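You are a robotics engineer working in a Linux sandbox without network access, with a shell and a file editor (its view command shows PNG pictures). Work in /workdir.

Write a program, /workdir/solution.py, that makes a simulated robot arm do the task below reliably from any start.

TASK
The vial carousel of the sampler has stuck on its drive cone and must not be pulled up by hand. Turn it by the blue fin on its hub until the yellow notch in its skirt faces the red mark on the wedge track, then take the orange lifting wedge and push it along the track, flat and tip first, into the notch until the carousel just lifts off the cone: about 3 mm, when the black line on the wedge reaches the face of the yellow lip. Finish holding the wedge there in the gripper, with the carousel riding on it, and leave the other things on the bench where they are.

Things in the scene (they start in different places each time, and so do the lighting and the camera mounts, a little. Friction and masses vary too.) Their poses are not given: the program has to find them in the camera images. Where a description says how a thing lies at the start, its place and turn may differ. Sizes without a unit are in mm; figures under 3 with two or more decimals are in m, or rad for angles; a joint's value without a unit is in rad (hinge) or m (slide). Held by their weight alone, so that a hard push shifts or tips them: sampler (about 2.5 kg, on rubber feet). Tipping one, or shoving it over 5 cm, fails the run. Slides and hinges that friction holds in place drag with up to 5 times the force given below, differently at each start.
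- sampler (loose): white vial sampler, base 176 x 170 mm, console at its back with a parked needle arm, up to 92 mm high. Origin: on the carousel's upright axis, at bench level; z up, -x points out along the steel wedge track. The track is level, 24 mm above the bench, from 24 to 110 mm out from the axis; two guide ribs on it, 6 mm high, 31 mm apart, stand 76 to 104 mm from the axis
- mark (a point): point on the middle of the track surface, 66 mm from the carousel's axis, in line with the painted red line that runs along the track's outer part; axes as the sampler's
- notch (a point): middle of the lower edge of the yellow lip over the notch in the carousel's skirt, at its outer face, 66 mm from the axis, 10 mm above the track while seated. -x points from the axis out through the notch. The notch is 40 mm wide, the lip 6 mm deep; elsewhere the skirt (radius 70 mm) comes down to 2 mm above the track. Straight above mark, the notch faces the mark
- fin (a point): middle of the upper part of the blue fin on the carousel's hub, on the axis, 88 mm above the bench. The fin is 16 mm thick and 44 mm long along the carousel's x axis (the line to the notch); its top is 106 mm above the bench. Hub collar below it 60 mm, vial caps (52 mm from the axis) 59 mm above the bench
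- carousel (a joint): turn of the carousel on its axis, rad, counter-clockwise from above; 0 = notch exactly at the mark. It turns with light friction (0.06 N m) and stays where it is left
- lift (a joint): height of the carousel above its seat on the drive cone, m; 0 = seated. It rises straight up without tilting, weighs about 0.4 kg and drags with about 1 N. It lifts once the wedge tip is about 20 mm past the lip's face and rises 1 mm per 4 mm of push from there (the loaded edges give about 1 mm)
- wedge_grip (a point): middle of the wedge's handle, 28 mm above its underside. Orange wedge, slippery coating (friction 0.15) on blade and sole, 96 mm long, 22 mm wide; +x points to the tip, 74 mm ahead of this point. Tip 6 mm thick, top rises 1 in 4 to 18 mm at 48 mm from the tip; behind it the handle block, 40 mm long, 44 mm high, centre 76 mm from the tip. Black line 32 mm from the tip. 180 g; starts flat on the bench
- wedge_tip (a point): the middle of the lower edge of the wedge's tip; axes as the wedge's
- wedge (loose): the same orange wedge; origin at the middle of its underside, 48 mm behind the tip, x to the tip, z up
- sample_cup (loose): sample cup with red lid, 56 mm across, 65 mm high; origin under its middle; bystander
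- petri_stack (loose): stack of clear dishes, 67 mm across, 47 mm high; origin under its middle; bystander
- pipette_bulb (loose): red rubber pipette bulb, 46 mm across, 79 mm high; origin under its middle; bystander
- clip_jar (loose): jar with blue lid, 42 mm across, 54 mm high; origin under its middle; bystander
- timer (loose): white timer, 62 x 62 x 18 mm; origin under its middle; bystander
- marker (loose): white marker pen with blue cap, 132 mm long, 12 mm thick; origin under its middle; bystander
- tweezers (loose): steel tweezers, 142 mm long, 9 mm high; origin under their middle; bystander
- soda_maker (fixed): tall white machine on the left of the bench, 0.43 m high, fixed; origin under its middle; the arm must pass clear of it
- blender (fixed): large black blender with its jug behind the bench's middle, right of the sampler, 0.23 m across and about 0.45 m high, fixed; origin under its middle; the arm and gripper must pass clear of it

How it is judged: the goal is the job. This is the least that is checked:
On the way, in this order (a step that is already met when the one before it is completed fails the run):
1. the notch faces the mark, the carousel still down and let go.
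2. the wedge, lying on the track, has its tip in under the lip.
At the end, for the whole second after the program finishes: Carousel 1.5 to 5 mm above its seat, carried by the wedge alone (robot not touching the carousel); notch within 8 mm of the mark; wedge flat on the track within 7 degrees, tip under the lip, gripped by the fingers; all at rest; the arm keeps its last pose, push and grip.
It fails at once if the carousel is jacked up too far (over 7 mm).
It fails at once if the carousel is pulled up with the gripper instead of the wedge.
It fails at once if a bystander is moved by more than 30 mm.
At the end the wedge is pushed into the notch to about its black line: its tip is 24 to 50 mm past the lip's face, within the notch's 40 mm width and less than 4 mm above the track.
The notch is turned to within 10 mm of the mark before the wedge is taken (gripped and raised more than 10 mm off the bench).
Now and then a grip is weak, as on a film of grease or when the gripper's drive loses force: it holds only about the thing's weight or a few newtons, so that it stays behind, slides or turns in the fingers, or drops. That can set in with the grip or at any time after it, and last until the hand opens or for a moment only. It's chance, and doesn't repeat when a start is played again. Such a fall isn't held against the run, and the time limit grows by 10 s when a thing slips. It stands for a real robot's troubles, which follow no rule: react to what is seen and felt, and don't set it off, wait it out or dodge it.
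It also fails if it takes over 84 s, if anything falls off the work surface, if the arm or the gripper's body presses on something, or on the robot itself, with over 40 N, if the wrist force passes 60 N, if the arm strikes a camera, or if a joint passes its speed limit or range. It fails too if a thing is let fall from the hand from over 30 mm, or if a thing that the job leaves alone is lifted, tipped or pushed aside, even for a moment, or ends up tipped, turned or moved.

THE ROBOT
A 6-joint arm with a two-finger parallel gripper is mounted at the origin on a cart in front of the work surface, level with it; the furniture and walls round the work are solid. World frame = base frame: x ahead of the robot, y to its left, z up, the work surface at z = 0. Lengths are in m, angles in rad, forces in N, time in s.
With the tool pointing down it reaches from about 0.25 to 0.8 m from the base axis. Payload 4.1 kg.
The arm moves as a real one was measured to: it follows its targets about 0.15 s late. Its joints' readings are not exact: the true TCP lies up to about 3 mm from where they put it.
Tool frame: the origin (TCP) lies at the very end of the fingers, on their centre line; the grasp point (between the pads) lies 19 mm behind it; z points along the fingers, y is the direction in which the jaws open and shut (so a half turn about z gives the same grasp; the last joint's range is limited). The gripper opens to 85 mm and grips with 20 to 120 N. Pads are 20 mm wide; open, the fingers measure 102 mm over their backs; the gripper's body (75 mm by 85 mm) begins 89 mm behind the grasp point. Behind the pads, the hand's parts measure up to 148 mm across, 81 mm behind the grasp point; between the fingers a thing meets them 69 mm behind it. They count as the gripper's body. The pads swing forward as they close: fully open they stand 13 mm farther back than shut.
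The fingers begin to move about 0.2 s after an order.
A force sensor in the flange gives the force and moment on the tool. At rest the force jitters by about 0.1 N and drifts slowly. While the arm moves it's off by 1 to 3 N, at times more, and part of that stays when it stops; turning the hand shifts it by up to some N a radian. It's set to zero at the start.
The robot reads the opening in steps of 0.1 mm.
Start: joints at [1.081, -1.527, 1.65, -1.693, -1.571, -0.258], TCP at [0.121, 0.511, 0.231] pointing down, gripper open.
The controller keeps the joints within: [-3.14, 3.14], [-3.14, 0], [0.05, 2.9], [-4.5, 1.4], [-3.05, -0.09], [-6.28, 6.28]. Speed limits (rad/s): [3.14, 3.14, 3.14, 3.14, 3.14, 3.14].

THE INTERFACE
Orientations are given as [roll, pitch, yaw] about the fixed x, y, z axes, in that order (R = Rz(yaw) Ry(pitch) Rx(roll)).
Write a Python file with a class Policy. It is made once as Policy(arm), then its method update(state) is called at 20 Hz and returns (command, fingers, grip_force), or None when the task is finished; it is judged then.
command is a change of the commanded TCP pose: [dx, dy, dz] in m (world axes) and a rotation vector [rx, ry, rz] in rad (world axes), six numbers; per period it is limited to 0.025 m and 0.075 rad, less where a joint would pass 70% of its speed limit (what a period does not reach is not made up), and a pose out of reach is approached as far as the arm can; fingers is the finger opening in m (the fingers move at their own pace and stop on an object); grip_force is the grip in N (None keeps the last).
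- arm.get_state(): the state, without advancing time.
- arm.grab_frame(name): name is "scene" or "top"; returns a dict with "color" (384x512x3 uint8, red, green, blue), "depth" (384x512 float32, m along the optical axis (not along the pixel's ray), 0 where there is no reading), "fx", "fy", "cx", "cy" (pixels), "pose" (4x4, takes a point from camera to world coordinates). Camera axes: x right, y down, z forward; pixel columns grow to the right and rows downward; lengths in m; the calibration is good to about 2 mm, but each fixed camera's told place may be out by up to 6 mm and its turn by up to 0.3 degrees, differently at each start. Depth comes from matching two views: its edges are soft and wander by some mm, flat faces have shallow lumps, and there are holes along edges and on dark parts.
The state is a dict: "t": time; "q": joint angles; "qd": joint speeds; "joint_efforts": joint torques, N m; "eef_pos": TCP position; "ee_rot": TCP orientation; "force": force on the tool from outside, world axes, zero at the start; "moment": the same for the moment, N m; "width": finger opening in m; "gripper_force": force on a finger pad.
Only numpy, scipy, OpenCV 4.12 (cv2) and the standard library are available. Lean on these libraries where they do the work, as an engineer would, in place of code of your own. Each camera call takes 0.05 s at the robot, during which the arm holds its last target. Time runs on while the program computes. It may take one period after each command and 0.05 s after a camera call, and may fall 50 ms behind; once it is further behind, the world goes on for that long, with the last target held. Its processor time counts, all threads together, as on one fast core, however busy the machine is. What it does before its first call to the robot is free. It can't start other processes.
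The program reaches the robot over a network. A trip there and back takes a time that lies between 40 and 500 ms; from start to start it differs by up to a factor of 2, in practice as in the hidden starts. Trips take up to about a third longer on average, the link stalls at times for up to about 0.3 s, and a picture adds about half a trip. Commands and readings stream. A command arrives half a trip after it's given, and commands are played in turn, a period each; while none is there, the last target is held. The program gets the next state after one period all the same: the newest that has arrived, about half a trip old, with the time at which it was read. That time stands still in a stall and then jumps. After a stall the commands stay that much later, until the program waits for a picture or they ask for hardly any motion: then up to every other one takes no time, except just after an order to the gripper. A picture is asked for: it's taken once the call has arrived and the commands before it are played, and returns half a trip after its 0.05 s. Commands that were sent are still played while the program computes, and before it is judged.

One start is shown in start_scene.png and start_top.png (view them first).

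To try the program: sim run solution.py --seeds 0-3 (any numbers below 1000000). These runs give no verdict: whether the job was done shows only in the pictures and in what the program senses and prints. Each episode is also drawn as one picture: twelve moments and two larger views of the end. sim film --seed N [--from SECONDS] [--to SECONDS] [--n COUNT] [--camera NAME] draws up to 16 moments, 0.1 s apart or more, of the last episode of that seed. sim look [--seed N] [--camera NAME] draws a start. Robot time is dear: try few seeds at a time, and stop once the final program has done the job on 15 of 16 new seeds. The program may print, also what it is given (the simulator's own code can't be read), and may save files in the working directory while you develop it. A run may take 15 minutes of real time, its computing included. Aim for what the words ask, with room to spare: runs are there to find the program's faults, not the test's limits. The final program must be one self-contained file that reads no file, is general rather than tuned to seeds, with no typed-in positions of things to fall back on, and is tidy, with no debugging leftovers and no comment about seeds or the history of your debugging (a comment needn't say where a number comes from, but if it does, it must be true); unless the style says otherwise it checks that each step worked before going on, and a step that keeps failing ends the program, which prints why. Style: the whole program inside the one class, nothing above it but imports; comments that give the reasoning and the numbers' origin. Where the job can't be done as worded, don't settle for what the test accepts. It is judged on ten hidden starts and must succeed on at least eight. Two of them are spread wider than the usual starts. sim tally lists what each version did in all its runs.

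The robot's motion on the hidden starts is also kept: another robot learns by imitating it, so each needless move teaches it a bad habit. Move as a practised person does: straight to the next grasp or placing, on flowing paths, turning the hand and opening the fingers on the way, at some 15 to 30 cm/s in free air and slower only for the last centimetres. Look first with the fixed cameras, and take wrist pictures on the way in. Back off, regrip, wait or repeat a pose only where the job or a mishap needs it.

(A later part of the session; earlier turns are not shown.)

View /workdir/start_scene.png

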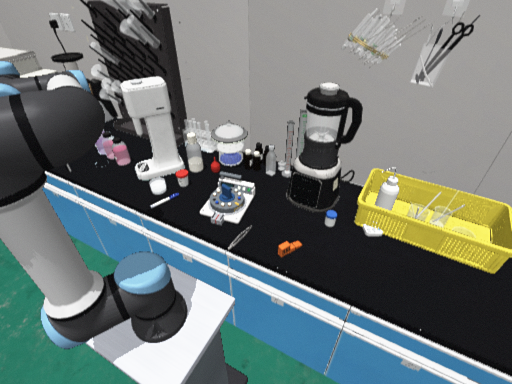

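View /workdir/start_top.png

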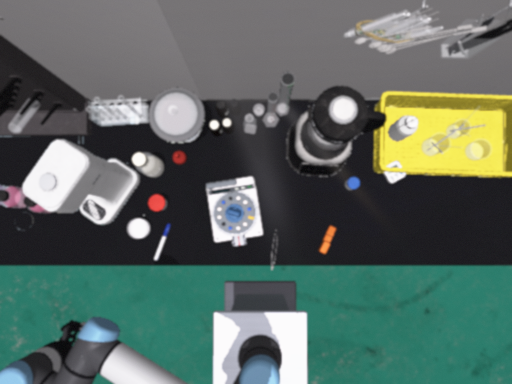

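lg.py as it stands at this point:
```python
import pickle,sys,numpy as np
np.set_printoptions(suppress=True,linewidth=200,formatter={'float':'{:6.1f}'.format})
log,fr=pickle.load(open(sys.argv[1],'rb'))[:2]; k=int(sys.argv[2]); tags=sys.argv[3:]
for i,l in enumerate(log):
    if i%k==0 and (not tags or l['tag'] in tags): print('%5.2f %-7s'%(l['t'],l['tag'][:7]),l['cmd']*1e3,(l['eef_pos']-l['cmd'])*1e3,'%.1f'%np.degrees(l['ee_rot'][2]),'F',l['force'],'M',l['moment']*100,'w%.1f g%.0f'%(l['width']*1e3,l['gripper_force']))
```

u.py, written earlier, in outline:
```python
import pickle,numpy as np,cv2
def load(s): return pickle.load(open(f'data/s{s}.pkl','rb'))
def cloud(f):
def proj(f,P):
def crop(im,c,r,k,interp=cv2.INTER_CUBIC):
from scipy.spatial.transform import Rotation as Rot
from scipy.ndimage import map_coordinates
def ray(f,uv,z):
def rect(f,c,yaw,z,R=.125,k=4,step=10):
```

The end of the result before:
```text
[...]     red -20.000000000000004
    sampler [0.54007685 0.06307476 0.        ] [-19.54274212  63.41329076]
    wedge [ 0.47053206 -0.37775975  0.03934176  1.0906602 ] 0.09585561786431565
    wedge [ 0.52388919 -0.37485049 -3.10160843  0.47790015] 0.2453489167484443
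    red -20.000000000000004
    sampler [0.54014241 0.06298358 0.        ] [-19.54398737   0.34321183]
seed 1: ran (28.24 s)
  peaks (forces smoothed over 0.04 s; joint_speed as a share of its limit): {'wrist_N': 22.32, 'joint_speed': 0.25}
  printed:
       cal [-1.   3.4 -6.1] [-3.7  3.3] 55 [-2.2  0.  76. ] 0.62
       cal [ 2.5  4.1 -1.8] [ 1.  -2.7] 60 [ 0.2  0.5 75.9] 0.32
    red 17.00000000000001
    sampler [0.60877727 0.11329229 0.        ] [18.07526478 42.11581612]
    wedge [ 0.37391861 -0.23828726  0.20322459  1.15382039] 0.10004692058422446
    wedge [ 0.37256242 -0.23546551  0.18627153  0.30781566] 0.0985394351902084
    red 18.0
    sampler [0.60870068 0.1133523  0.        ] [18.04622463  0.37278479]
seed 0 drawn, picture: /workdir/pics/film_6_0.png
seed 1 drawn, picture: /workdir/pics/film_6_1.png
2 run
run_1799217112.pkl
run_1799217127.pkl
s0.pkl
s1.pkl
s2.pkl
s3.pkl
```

View /workdir/pics/film_6_0.png

```bash
cd /workdir; mv data/run_1799217112.pkl data/p0.pkl; mv data/run_1799217127.pkl data/p1.pkl; python3 lg.py data/p0.pkl 3
```

```bash
cd /workdir; sleep 1; python3 lg.py data/p1.pkl 3 close probe turn open closew lower touch back push end
cat > v.py <<'E'
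from u import *
rows=[]
for s,c in((0,(.54-.09,.063+.03,.04)),(1,(.609-.09,.113-.03,.04))):
    log,fr=pickle.load(open(f'data/p{s}.pkl','rb'))
    I=[crop(f['color'][:,:,::-1],proj(f,c if f['tag']!='closew' else f['st']['eef_pos']),40,5) for f in fr[1:]]
    rows+= [np.hstack(I[:5]),np.hstack(I[5:])]
cv2.imwrite('a.png',np.vstack(rows))
E
python3 v.py
```

View /workdir/a.png

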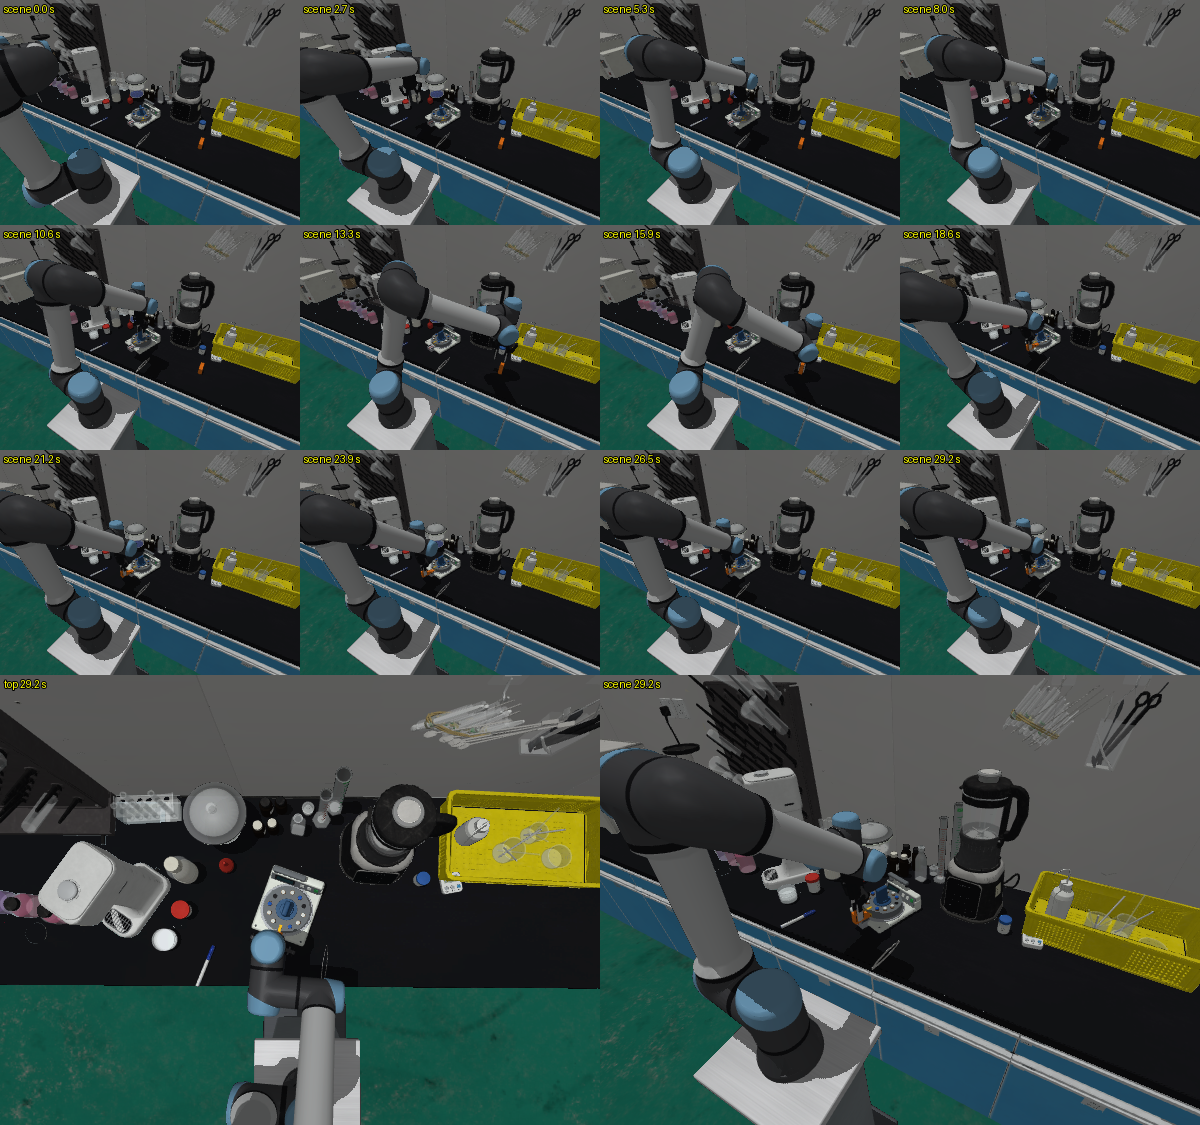

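```text
 0.00 tofin   [ 120.7  510.8  231.1] [  -0.1    0.1    0.0] 76.7 F [   0.0    0.0    0.0] M [  -0.0   -0.1    0.0] w85.4 g0
 0.69 tofin   [ 125.0  506.3  230.2] [  -4.4    4.7    1.0] 76.7 F [  -0.2   -0.0    0.1] M [  -0.8   -0.4   -0.0] w85.4 g0
 0.84 tofin   [ 141.4  488.7  226.4] [ -20.7   22.1    4.8] 76.7 F [  -0.0   -0.0   -0.1] M [   1.2    1.9   -0.5] w85.4 g0
 0.98 tofin   [ 167.9  460.5  220.3] [ -45.4   48.4   10.4] 76.6 F [  -0.8    0.7   -0.5] M [   8.1    7.0    0.0] w77.0 g0
 1.14 tofin   [ 196.2  430.2  213.8] [ -62.9   67.3   14.4] 75.7 F [  -0.8    1.5   -0.0] M [  10.8   11.2   -0.6] w53.3 g0
 1.29 tofin   [ 224.6  399.9  207.3] [ -69.5   74.7   16.1] 74.1 F [  -1.3    0.1   -0.1] M [   5.4    4.8   -0.1] w42.1 g0
 1.44 tofin   [ 253.0  369.6  200.8] [ -70.6   76.2   16.4] 71.9 F [   0.3   -0.6   -0.3] M [   2.2   -0.9    0.3] w42.1 g0
 1.59 tofin   [ 281.3  339.3  194.3] [ -70.7   76.5   16.5] 69.7 F [   0.0    1.0    0.5] M [   0.7   -1.0   -0.7] w42.1 g0
 1.74 tofin   [ 309.7  309.0  187.8] [ -70.8   76.5   16.5] 67.5 F [   1.1    0.5    0.2] M [   0.3   -3.7   -1.0] w42.1 g0
 1.89 tofin   [ 338.1  278.8  181.3] [ -70.8   76.6   16.4] 65.3 F [   2.0    0.2    0.3] M [  -0.0   -3.7   -0.4] w42.1 g0
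 2.04 tofin   [ 366.4  248.5  174.8] [ -70.8   76.6   16.4] 63.1 F [   2.0    0.1   -0.3] M [  -0.0   -3.1   -0.1] w42.1 g0
 2.17 tofin   [ 394.8  218.2  168.3] [ -74.0   80.0   17.1] 61.1 F [   0.3   -0.1   -0.1] M [  -1.7   -3.4   -1.0] w42.1 g0
 2.34 tofin   [ 423.2  187.9  161.8] [ -70.9   76.7   16.4] 58.6 F [   2.1    0.4   -0.2] M [  -2.3   -5.6   -0.6] w42.1 g0
 2.49 tofin   [ 451.5  157.6  155.3] [ -71.0   76.8   16.4] 56.4 F [   0.9   -0.6   -0.7] M [  -2.7   -5.4   -1.1] w42.1 g0
 2.64 tofin   [ 479.9  127.3  148.8] [ -71.0   76.8   16.4] 54.2 F [   2.1   -0.6   -0.3] M [  -2.5   -7.1   -1.9] w42.1 g0
 2.79 tofin   [ 507.8   97.5  142.2] [ -70.6   76.3   16.6] 52.0 F [   2.7   -0.3   -0.7] M [  -2.6   -7.1   -2.0] w42.1 g0
 2.93 tofin   [ 529.8   74.1  133.7] [ -65.7   71.1   18.9] 49.9 F [   2.8   -0.3    0.2] M [  -3.1   -8.9   -1.1] w42.1 g0
 3.09 tofin   [ 539.0   64.2  121.5] [ -45.2   49.2   24.3] 47.5 F [   2.9    0.3    0.4] M [  -7.3   -9.4   -1.9] w42.1 g0
 3.24 tofin   [ 540.1   63.1  106.8] [ -21.3   23.4   31.4] 45.6 F [   3.8   -2.1    0.5] M [ -13.0  -17.5   -1.3] w42.1 g0
 3.39 tofin   [ 540.1   63.1   92.1] [  -6.1    6.7   35.7] 44.3 F [   3.2   -2.2    0.6] M [ -14.5  -17.7   -0.8] w42.1 g0
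 3.54 tofin   [ 540.1   63.1   80.5] [  -1.0    1.1   33.8] 43.9 F [   3.7   -1.9   -0.5] M [  -8.9  -13.2   -2.7] w42.1 g0
 3.69 tofin   [ 540.1   63.1   75.6] [  -0.1    0.1   24.0] 43.9 F [   3.2   -1.9    0.2] M [  -5.7  -10.6   -2.3] w42.1 g0
 3.84 tofin   [ 540.1   63.1   75.0] [  -0.0    0.0   11.4] 43.9 F [   3.4   -1.7    0.1] M [  -5.8  -10.1   -1.9] w42.1 g0
 3.98 close   [ 540.1   63.1   75.0] [  -0.0    0.0    3.6] 43.9 F [   3.1   -1.5    0.3] M [  -5.0  -10.4   -2.5] w42.1 g0
 4.14 close   [ 540.1   63.1   75.0] [  -0.1    0.0    0.5] 43.9 F [   3.2   -1.9    0.0] M [  -6.1  -10.3   -2.4] w42.1 g0
 4.29 close   [ 540.1   63.1   75.0] [  -0.0    0.0    0.1] 43.9 F [   3.3   -1.4    0.1] M [  -4.9  -12.0   -3.3] w40.6 g0
 4.43 close   [ 540.1   63.1   75.0] [   0.0    0.0    0.0] 43.9 F [   3.4   -1.3    0.2] M [  -6.1  -11.3   -3.0] w19.9 g0
 4.59 close   [ 540.1   63.1   75.0] [  -0.3    0.6    0.1] 43.9 F [  -2.3    2.4    7.2] M [ 123.7  174.8   14.8] w14.9 g22
 4.74 close   [ 540.1   63.1   75.0] [  -0.3    0.5    0.1] 43.9 F [  -2.6    2.3    7.3] M [ 121.2  173.6   15.9] w14.9 g22
 4.89 close   [ 540.1   63.1   75.0] [  -0.3    0.6    0.1] 43.9 F [  -2.3    2.3    7.0] M [ 121.0  173.7   14.6] w14.9 g22
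 5.04 probe   [ 540.1   63.1   75.0] [  -0.3    0.5    0.1] 43.9 F [  -2.7    1.9    7.3] M [ 121.6  174.4   15.2] w14.9 g22
 5.19 probe   [ 539.7   63.4   75.0] [   0.0    0.2    0.1] 43.9 F [  -2.4    2.2    7.2] M [ 122.0  175.0   15.4] w14.9 g22
 5.33 probe   [ 539.3   63.9   75.0] [   0.4   -0.2    0.1] 43.9 F [  -2.5    2.1    7.4] M [ 120.2  173.3   15.4] w14.9 g22
 5.49 probe   [ 538.9   64.3   75.0] [   0.7   -0.5    0.1] 43.9 F [  -1.1    1.4    6.5] M [  96.5  138.3   15.1] w14.9 g22
 5.63 probe   [ 538.9   64.3   75.0] [   0.5   -0.4    0.2] 43.9 F [   0.3    0.0    4.7] M [  46.3   78.3   13.3] w14.9 g22
 5.79 probe   [ 539.3   63.9   75.0] [  -0.1    0.2    0.2] 43.9 F [   2.8   -2.2    3.0] M [ -18.4    7.4   12.7] w14.9 g22
 5.93 probe   [ 539.7   63.4   75.0] [  -0.7    0.8    0.2] 43.9 F [   3.7   -2.2    1.8] M [ -42.1  -22.6   13.6] w14.9 g22
 6.08 probe   [ 540.1   63.0   75.0] [  -0.9    1.0    0.2] 43.9 F [   2.4   -1.3    2.9] M [  -9.1   19.8   13.1] w14.9 g22
 6.24 probe   [ 540.6   62.6   75.0] [  -1.1    1.3    0.2] 43.9 F [  -0.0    0.6    4.8] M [  51.6   90.2   14.6] w14.9 g22
 6.39 probe   [ 541.0   62.1   75.0] [  -1.3    1.5    0.1] 43.9 F [  -2.0    1.9    7.0] M [ 112.9  162.9   15.0] w14.9 g22
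 6.54 probe   [ 541.4   61.7   75.0] [  -1.4    1.7    0.1] 43.9 F [  -4.4    3.9    9.1] M [ 172.5  236.1   16.5] w14.9 g22
 6.69 probe   [ 541.1   62.0   75.0] [  -0.9    1.3    0.1] 43.9 F [  -6.6    5.8   11.2] M [ 232.2  312.4   15.8] w14.9 g23
 6.83 probe   [ 540.7   62.4   75.0] [  -0.3    0.7    0.1] 43.9 F [  -9.1    7.4   12.9] M [ 284.0  380.2   17.5] w14.9 g23
 6.99 probe   [ 540.3   62.9   75.0] [   0.1    0.3    0.1] 43.9 F [  -8.6    7.5   12.8] M [ 283.8  383.0   17.6] w14.9 g23
 7.14 probe   [ 540.1   63.1   75.0] [   0.1    0.3    0.1] 43.9 F [  -7.0    6.2   11.1] M [ 242.1  320.9   16.5] w14.9 g23
 7.29 turn    [ 540.1   63.1   75.0] [  -0.1    0.4    0.2] 43.9 F [  -4.9    4.7    8.6] M [ 184.3  244.9   15.6] w14.9 g22
 7.44 turn    [ 540.1   63.1   75.0] [  -0.2    0.5    0.3] 43.9 F [  -3.7    2.9    9.2] M [ 134.1  207.2   16.5] w13.4 g56
 7.58 turn    [ 540.1   63.1   75.0] [  -0.2    0.6    0.3] 43.7 F [  -2.8    2.7    8.9] M [ 126.7  197.0   24.0] w13.4 g56
 7.74 turn    [ 540.1   63.1   75.0] [  -0.3    0.6    0.3] 42.0 F [  -3.3    2.9    9.4] M [ 129.7  205.1   29.4] w13.4 g56
 7.88 turn    [ 540.1   63.1   75.0] [  -0.3    0.6    0.3] 37.9 F [  -3.6    2.5   10.4] M [ 138.6  222.7   29.4] w13.4 g56
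 8.03 turn    [ 540.1   63.1   75.0] [  -0.3    0.7    0.3] 31.7 F [  -3.8    2.0   10.2] M [ 152.8  241.8   28.6] w13.4 g56
 8.19 turn    [ 540.1   63.1   75.0] [  -0.4    0.8    0.3] 24.5 F [  -3.9    2.6   11.4] M [ 167.9  261.5   28.3] w13.4 g56
 8.33 turn    [ 540.1   63.1   75.0] [  -0.4    0.8    0.3] 18.1 F [  -3.9    0.9   11.9] M [ 182.8  276.1   27.4] w13.4 g56
 8.49 turn    [ 540.1   63.1   75.0] [  -0.5    0.9    0.3] 10.8 F [  -4.2    2.0   12.0] M [ 200.7  288.6   26.7] w13.4 g56
 8.63 turn    [ 540.1   63.1   75.0] [  -0.5    1.0    0.3] 4.3 F [  -4.2    0.9   11.4] M [ 215.6  297.8   26.0] w13.4 g56
 8.78 turn    [ 540.1   63.1   75.0] [  -0.5    1.1    0.2] -2.6 F [  -3.5    1.6   12.3] M [ 232.4  302.6   25.5] w13.4 g56
 8.94 turn    [ 540.1   63.1   75.0] [  -0.5    1.2    0.3] -9.7 F [  -5.1    0.9   12.2] M [ 252.1  306.2   24.6] w13.4 g56
 9.07 turn    [ 540.1   63.1   75.0] [  -0.5    1.2    0.3] -14.8 F [  -4.7    0.8   12.6] M [ 263.5  303.9   23.5] w13.4 g56
 9.24 turn    [ 540.1   63.1   75.0] [  -0.5    1.3    0.3] -18.4 F [  -4.7    1.2   12.3] M [ 272.6  301.9   22.8] w13.4 g56
 9.39 turn    [ 540.1   63.1   75.0] [  -0.5    1.3    0.3] -19.3 F [  -4.6    1.4   12.4] M [ 274.0  299.0   22.3] w13.4 g56
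 9.53 turn    [ 540.1   63.1   75.0] [  -0.5    1.3    0.3] -19.4 F [  -4.2    1.0   12.0] M [ 274.1  298.7   22.0] w13.4 g56
10.00 open    [ 540.1   63.1   75.0] [  -0.5    1.3    0.3] -19.5 F [  -4.3    0.9   12.3] M [ 274.6  299.7   21.5] w13.4 g56
10.15 open    [ 540.1   63.1   75.0] [  -0.5    1.3    0.3] -19.5 F [  -4.4    0.9   12.2] M [ 274.4  299.7   21.3] w13.4 g56
10.31 open    [ 540.1   63.1   75.0] [  -0.6    1.3    0.2] -19.5 F [  -1.3    0.9    1.8] M [ 262.4  182.9    8.3] w15.9 g8
10.46 open    [ 540.1   63.1   75.0] [  -0.0    0.1    0.0] -19.5 F [   5.1   -8.4    0.2] M [ -29.2  -15.6   -8.2] w38.1 g0
10.61 open    [ 540.1   63.1   75.0] [  -0.0    0.0    0.0] -19.5 F [   4.9   -8.4   -0.2] M [ -28.4  -16.4   -8.6] w46.0 g0
10.75 towedge [ 540.1   63.1   75.4] [  -0.0    0.0   -0.4] -19.5 F [   4.8   -8.1   -0.0] M [ -29.9  -16.9   -8.3] w46.0 g0
10.91 towedge [ 540.1   63.1   80.3] [  -0.0    0.0   -5.3] -19.5 F [   5.3   -8.2    0.0] M [ -28.8  -16.4   -9.4] w46.0 g0
11.05 towedge [ 540.1   63.1   93.4] [  -0.0    0.0  -18.3] -19.5 F [   5.2   -8.2   -0.1] M [ -28.9  -16.6   -8.1] w46.0 g0
11.21 towedge [ 540.0   62.3  110.6] [   0.0    0.8  -32.9] -19.5 F [   4.9   -8.1   -1.1] M [ -30.3  -16.5   -9.0] w46.0 g0
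11.36 towedge [ 538.3   51.9  123.1] [   1.7   11.2  -36.4] -19.5 F [   4.8   -8.7   -0.9] M [ -30.0  -15.8   -9.2] w46.0 g0
11.51 towedge [ 533.7   22.9  125.8] [   6.4   39.9  -23.9] -19.5 F [   5.3   -8.2   -1.3] M [ -27.2  -16.9   -8.7] w46.0 g0
11.66 towedge [ 527.4  -17.3  122.7] [  11.9   74.6   -5.9] -19.2 F [   5.5   -7.9    0.6] M [ -16.3  -17.8   -8.2] w46.0 g0
11.81 towedge [ 520.9  -58.6  119.0] [  15.4   95.9    5.3] -18.2 F [   4.8   -7.5    0.6] M [ -16.0  -19.1   -9.0] w46.0 g0
11.96 towedge [ 514.4  -99.9  115.2] [  16.7  102.6    8.8] -16.5 F [   6.4   -7.8   -0.4] M [ -23.2  -17.5   -8.4] w46.0 g0
12.11 towedge [ 507.8 -141.2  111.5] [  16.9  103.7    9.4] -14.6 F [   5.7   -7.7    0.0] M [ -24.5  -17.9   -8.8] w46.0 g0
12.26 towedge [ 501.3 -182.6  107.7] [  17.0  103.9    9.5] -12.5 F [   5.2   -5.9   -0.1] M [ -24.6  -17.1   -8.2] w46.0 g0
12.41 towedge [ 494.8 -223.9  104.0] [  17.0  103.9    9.5] -10.5 F [   4.6   -6.2   -0.5] M [ -24.6  -17.3   -7.1] w46.0 g0
12.56 towedge [ 488.3 -265.2  100.2] [  17.0  104.0    9.5] -8.5 F [   5.4   -5.4   -0.1] M [ -23.6  -16.7   -6.1] w46.0 g0
12.71 towedge [ 481.8 -306.5   96.5] [  17.0  104.0    9.5] -6.4 F [   5.2   -7.5    0.4] M [ -23.2  -18.4   -7.0] w46.0 g0
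12.85 towedge [ 475.6 -345.4   92.1] [  17.0  103.9   10.4] -4.5 F [   4.7   -6.3    0.2] M [ -21.7  -17.7   -6.7] w46.0 g0
13.01 towedge [ 471.7 -370.4   83.9] [  14.0   85.3   14.6] -2.3 F [   5.9   -7.3    0.1] M [ -20.3  -18.4   -7.0] w46.0 g0
13.16 towedge [ 470.6 -377.5   70.8] [   8.7   52.1   23.7] -0.3 F [   5.9   -6.3    0.7] M [ -26.2  -16.7   -6.9] w46.0 g0
13.30 towedge [ 470.5 -377.8   55.9] [   3.8   21.7   32.7] 1.1 F [   6.0   -6.8   -0.4] M [ -34.2  -14.7   -5.8] w46.0 g0
13.46 towedge [ 470.5 -377.8   40.9] [   0.8    4.5   36.5] 2.0 F [   5.2   -6.1    1.0] M [ -29.6  -15.1   -6.7] w46.0 g0
13.61 towedge [ 470.5 -377.8   26.6] [   0.1    0.6   36.8] 2.2 F [   5.4   -5.9    0.2] M [ -23.4  -17.0   -6.4] w46.0 g0
13.76 towedge [ 470.5 -377.8   17.1] [   0.1    0.0   31.5] 2.2 F [   5.4   -6.0    0.3] M [ -20.9  -17.9   -6.3] w46.0 g0
13.89 towedge [ 470.5 -377.8   14.2] [   0.0   -0.0   21.3] 2.3 F [   5.3   -5.9    0.0] M [ -19.2  -18.0   -6.2] w46.0 g0
14.06 closew  [ 470.5 -377.8   14.0] [  -0.0    0.1    8.0] 2.3 F [   5.2   -5.2    0.3] M [ -19.9  -16.4   -6.5] w46.0 g0
14.54 closew  [ 470.5 -377.8   14.0] [  -0.0    0.0    0.0] 2.3 F [   5.3   -6.2    0.4] M [ -20.9  -17.3   -6.0] w46.0 g0
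14.69 closew  [ 470.5 -377.8   14.0] [  -0.0    0.0    0.0] 2.3 F [   5.3   -6.1    0.4] M [ -20.4  -16.5   -6.8] w46.0 g0
14.84 closew  [ 470.5 -377.8   14.0] [  -0.0    0.0    0.0] 2.3 F [   5.3   -6.3    0.3] M [ -20.4  -17.7   -6.6] w36.3 g0
14.99 closew  [ 470.5 -377.8   14.0] [   0.2   -0.2    0.4] 2.3 F [   5.7   -5.9    3.2] M [ -20.5  -22.1   -7.4] w19.0 g59
15.14 closew  [ 470.5 -377.8   14.0] [   0.2   -0.2    0.4] 2.3 F [   5.4   -5.8    4.1] M [ -21.8  -20.2   -7.2] w19.0 g60
15.29 closew  [ 470.5 -377.8   14.0] [   0.2   -0.2    0.4] 2.3 F [   5.3   -5.7    4.3] M [ -23.0  -19.7   -7.0] w19.0 g60
15.77 carry   [ 470.5 -377.8   14.4] [   0.2   -0.2   -0.0] 2.3 F [   5.4   -6.2    4.5] M [ -22.8  -20.6   -7.8] w19.0 g60
15.92 carry   [ 470.5 -377.8   19.3] [   0.2   -0.2   -4.9] 2.3 F [   5.3   -6.1    4.3] M [ -22.5  -20.5   -7.2] w19.0 g60
16.06 carry   [ 470.5 -377.8   32.4] [   0.2   -0.2  -17.9] 2.3 F [   5.9   -6.5    1.4] M [ -32.8  -26.4   -5.8] w19.0 g59
16.22 carry   [ 470.4 -377.2   49.7] [  -0.1   -0.4  -33.2] 2.3 F [   5.3   -6.1   -1.8] M [ -20.9  -14.5   -6.9] w19.0 g59
16.37 carry   [ 469.2 -368.6   63.5] [   1.2   -9.0  -37.9] 2.3 F [   5.3   -6.7   -2.3] M [ -21.6  -14.3   -5.2] w19.0 g59
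16.51 carry   [ 465.4 -343.4   69.0] [   5.1  -34.0  -29.0] 2.2 F [   5.7   -5.7   -1.7] M [ -24.2  -16.7   -7.4] w19.0 g59
16.67 carry   [ 460.0 -307.7   69.3] [  10.0  -66.4  -13.6] 2.1 F [   5.5   -6.5   -1.2] M [ -33.0  -17.1   -6.6] w19.0 g59
16.81 carry   [ 454.5 -270.6   68.9] [  13.5  -90.4   -4.2] 1.5 F [   5.7   -7.0   -0.7] M [ -38.7  -17.0   -6.5] w19.0 g59
16.97 carry   [ 448.9 -233.5   68.5] [  14.8  -97.6    0.1] 0.2 F [   5.1   -7.5   -1.1] M [ -30.2  -16.1   -8.1] w19.0 g59
17.11 carry   [ 443.4 -196.5   68.2] [  15.5 -101.1    1.0] -1.3 F [   5.5   -6.4    0.4] M [ -24.4  -16.3   -7.4] w19.0 g59
17.27 carry   [ 437.8 -159.4   67.8] [  15.2  -99.3    1.1] -3.0 F [   5.5   -7.3   -0.9] M [ -25.9  -16.6   -7.2] w19.0 g59
17.42 carry   [ 432.3 -122.3   67.4] [  15.3  -99.3    1.1] -4.7 F [   4.9   -7.0   -2.8] M [ -24.7  -14.6   -7.9] w19.0 g59
17.57 carry   [ 426.7  -85.2   67.0] [  15.3  -99.3    1.1] -6.3 F [   5.3   -5.3   -3.1] M [ -26.1  -16.0   -8.2] w19.0 g59
17.71 carry   [ 421.2  -48.1   66.6] [  15.6 -101.3    1.1] -7.9 F [   4.2   -7.6   -1.6] M [ -25.0  -16.6   -7.1] w19.0 g59
17.85 carry   [ 415.6  -11.0   66.3] [  15.9 -103.4    1.1] -9.4 F [   6.0   -7.0   -2.1] M [ -26.4  -15.2   -8.0] w19.0 g59
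18.01 carry   [ 410.0   26.0   65.9] [  15.6 -101.3    1.0] -11.1 F [   5.0   -7.5   -1.9] M [ -28.2  -16.1   -9.0] w19.0 g59
18.15 carry   [ 404.5   63.0   65.5] [  15.9 -103.3    1.0] -12.7 F [   4.5   -8.3   -1.9] M [ -28.7  -16.0   -9.0] w19.0 g59
18.32 carry   [ 399.7   94.8   64.1] [  14.6  -93.9    2.0] -14.5 F [   5.4   -8.2   -1.2] M [ -30.6  -15.4   -8.7] w19.0 g59
18.46 carry   [ 397.3  111.0   59.7] [  11.8  -75.2    6.0] -16.1 F [   5.1   -8.7   -1.5] M [ -29.0  -16.0   -9.5] w19.0 g59
18.62 carry   [ 396.9  113.8   53.8] [   6.5  -40.5   11.2] -17.7 F [   4.6   -7.1   -1.2] M [ -20.3  -12.8   -8.7] w19.0 g59
18.77 carry   [ 396.9  113.8   50.6] [   2.7  -14.5   12.2] -18.9 F [   5.2   -8.9    3.3] M [ -49.4  -49.6  -14.7] w19.0 g59
18.92 carry   [ 396.9  113.8   50.0] [   0.4   -2.9    7.6] -19.4 F [   5.5   -8.1   -1.2] M [ -22.4  -13.6  -10.2] w19.0 g59
19.07 carry   [ 396.9  113.8   50.0] [  -0.1   -0.4    2.8] -19.5 F [   4.9   -8.8   -1.4] M [ -26.8  -14.9   -9.0] w19.0 g59
19.21 carry   [ 396.9  113.8   50.0] [  -0.1   -0.0    0.5] -19.5 F [   5.0   -8.4   -1.3] M [ -28.0  -15.3   -9.3] w19.0 g59
20.01 lower   [ 396.9  113.8   48.4] [  -0.1    0.0    1.5] -19.5 F [   4.9   -8.3   -1.3] M [ -28.0  -14.3   -8.9] w19.0 g59
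20.17 lower   [ 396.9  113.8   44.0] [  -0.1    0.0    5.9] -19.5 F [   5.0   -8.4   -1.0] M [ -27.1  -14.5   -8.1] w19.0 g59
20.32 lower   [ 396.9  113.8   41.1] [  -0.0    0.0    8.0] -19.5 F [   5.3   -8.6   -0.7] M [ -29.1  -15.2   -9.1] w19.0 g59
20.46 lower   [ 396.9  113.8   41.0] [  -0.1    0.0    5.1] -19.5 F [   5.2   -8.5   -1.2] M [ -28.7  -15.1  -10.1] w19.0 g59
20.62 lower   [ 396.9  113.8   41.0] [  -0.1    0.0    1.4] -19.5 F [   5.5   -8.3   -1.4] M [ -28.0  -14.7   -8.6] w19.0 g59
20.76 touch   [ 396.9  113.8   40.6] [  -0.1    0.0    0.6] -19.5 F [   5.5   -8.4   -1.1] M [ -28.1  -15.0   -9.0] w19.0 g59
20.92 touch   [ 396.9  113.8   40.1] [  -0.1    0.0    0.8] -19.5 F [   4.9   -8.2   -0.9] M [ -28.2  -15.6   -8.4] w19.0 g59
21.07 touch   [ 396.9  113.8   39.7] [  -0.1    0.0    1.0] -19.5 F [   5.2   -8.4   -0.9] M [ -28.0  -15.2   -8.6] w19.0 g59
21.22 touch   [ 396.9  113.8   39.2] [  -0.1    0.0    1.0] -19.5 F [   5.5   -8.5   -0.6] M [ -28.0  -15.5   -7.8] w19.0 g59
21.36 touch   [ 396.9  113.8   38.8] [  -0.1    0.0    1.1] -19.5 F [   5.1   -8.2   -0.6] M [ -27.5  -14.6   -8.7] w19.0 g59
21.52 touch   [ 396.9  113.8   38.3] [  -0.1    0.0    1.0] -19.5 F [   5.1   -8.3   -0.7] M [ -27.3  -15.4   -9.1] w19.0 g59
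21.67 touch   [ 396.9  113.8   37.9] [  -0.1    0.0    1.1] -19.5 F [   5.3   -8.1   -1.3] M [ -28.2  -15.8   -8.8] w19.0 g59
21.82 touch   [ 396.9  113.8   37.4] [  -0.1    0.0    1.1] -19.5 F [   5.2   -8.0    0.3] M [ -29.1  -18.2   -8.4] w19.0 g59
21.97 back    [ 396.9  113.8   37.8] [   0.1    0.0    0.4] -19.5 F [   4.3   -8.0    4.0] M [ -30.4   -8.2   -9.0] w19.0 g60
22.12 back    [ 396.9  113.8   38.3] [   0.3    0.0   -0.3] -19.5 F [   3.8   -8.1    7.4] M [ -29.4   -1.8   -9.1] w19.0 g60
22.27 back    [ 396.9  113.8   38.3] [   0.4   -0.0   -0.4] -19.5 F [   5.0   -8.1    6.1] M [ -36.8  -40.8   -7.8] w19.0 g60
22.41 back    [ 396.9  113.8   38.3] [   0.2   -0.0   -0.0] -19.5 F [   5.8   -8.2    1.4] M [ -33.7  -38.8   -7.9] w19.0 g59
22.56 push    [ 397.0  113.8   38.3] [   0.1    0.0    0.0] -19.5 F [   5.7   -8.5    0.7] M [ -34.7  -35.5   -8.4] w19.0 g59
23.33 push    [ 398.3  113.3   38.3] [  -1.3    0.5    0.1] -19.5 F [   5.5   -8.2    0.6] M [ -33.5  -35.1   -8.2] w19.0 g59
23.49 push    [ 400.4  112.6   38.3] [  -3.4    1.2    0.1] -19.5 F [   5.1   -7.8    1.2] M [ -29.1  -15.9  -10.0] w19.0 g59
23.64 push    [ 402.6  111.8   38.3] [  -4.8    1.7    0.1] -19.5 F [   4.5   -8.4    1.0] M [ -30.0  -14.0   -8.8] w19.0 g59
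23.79 push    [ 404.7  111.1   38.3] [  -5.2    1.9    0.1] -19.5 F [   4.6   -8.1    1.1] M [ -29.1  -14.9   -8.5] w19.0 g59
23.93 push    [ 406.8  110.3   38.3] [  -5.5    2.0    0.1] -19.5 F [   4.6   -8.4    0.7] M [ -29.5  -13.2   -7.9] w19.0 g59
24.08 push    [ 408.9  109.6   38.3] [  -5.4    1.9    0.1] -19.5 F [   4.6   -8.3    0.7] M [ -30.2  -13.4   -8.6] w19.0 g59
24.23 push    [ 411.0  108.8   38.3] [  -5.4    1.9    0.1] -19.5 F [   4.7   -8.2    1.2] M [ -28.8  -13.2   -9.0] w19.0 g59
24.39 push    [ 413.2  108.1   38.3] [  -5.3    1.9    0.1] -19.5 F [   4.2   -8.2    1.3] M [ -30.1  -12.4   -8.0] w19.0 g59
24.53 push    [ 415.3  107.3   38.3] [  -5.4    1.9    0.1] -19.5 F [   4.1   -8.3    1.5] M [ -27.7  -11.0   -8.6] w19.0 g59
24.68 push    [ 417.4  106.6   38.3] [  -5.4    1.9    0.1] -19.5 F [   3.9   -7.6    1.5] M [ -27.8  -10.8   -8.2] w19.0 g59
24.84 push    [ 419.5  105.8   38.3] [  -5.3    1.9    0.1] -19.5 F [   4.7   -7.9    1.4] M [ -28.8   -9.7   -8.4] w19.0 g59
24.99 push    [ 421.6  105.1   38.3] [  -5.3    1.9    0.1] -19.5 F [   4.1   -8.6    1.3] M [ -29.3  -11.1   -8.8] w19.0 g59
25.14 push    [ 423.8  104.3   38.3] [  -5.3    1.9    0.1] -19.5 F [   4.2   -8.4    1.5] M [ -28.3   -9.6   -8.6] w19.0 g59
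25.29 push    [ 425.9  103.5   38.3] [  -5.3    1.9    0.1] -19.5 F [   4.3   -8.2    1.8] M [ -27.8   -8.8   -7.7] w19.0 g59
25.44 push    [ 428.0  102.8   38.3] [  -5.3    1.9    0.1] -19.5 F [   3.0   -7.5    2.8] M [ -16.9   26.9   -7.9] w19.0 g59
25.59 push    [ 430.1  102.0   38.3] [  -5.4    2.0    0.1] -19.5 F [   1.7   -7.3    4.7] M [  -3.9   70.8   -8.7] w19.0 g60
25.73 push    [ 432.2  101.3   38.3] [  -5.7    2.1    0.1] -19.5 F [  -0.5   -6.7    6.4] M [  11.1  112.3   -8.2] w19.0 g60
25.88 push    [ 434.4  100.5   38.3] [  -5.7    2.2    0.1] -19.5 F [  -2.0   -6.0    7.8] M [  28.8  164.4   -7.9] w19.0 g60
26.04 push    [ 436.5   99.8   38.3] [  -5.6    2.2    0.1] -19.5 F [  -2.3   -6.1    8.5] M [  34.5  173.6   -8.6] w19.0 g60
26.19 push    [ 438.1   99.2   38.3] [  -5.2    2.0    0.1] -19.5 F [  -2.7   -6.0    7.7] M [  32.6  175.2   -8.0] w19.0 g60
26.34 end     [ 438.4   99.1   38.3] [  -3.3    1.3    0.1] -19.5 F [  -2.3   -6.2    7.7] M [  32.9  174.6   -7.0] w19.0 g60
26.49 end     [ 438.4   99.1   38.3] [  -1.3    0.7    0.1] -19.5 F [  -2.2   -5.9    8.3] M [  32.6  174.1   -7.1] w19.0 g60
26.63 end     [ 438.4   99.1   38.3] [  -0.5    0.3    0.1] -19.5 F [  -2.4   -5.9    7.8] M [  32.6  176.8   -7.0] w19.0 g60
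26.79 end     [ 438.4   99.1   38.3] [  -0.3    0.3    0.1] -19.5 F [  -2.8   -5.9    8.0] M [  33.3  183.0   -7.9] w19.0 g60
26.92 end     [ 438.4   99.1   38.3] [  -0.3    0.3    0.1] -19.5 F [  -2.6   -6.1    8.1] M [  33.2  180.4   -6.9] w19.0 g60
26.92 end     [ 438.4   99.1   38.3] [  -0.3    0.3    0.1] -19.5 F [  -2.6   -6.1    8.1] M [  33.2  180.4   -6.9] w19.0 g60
```

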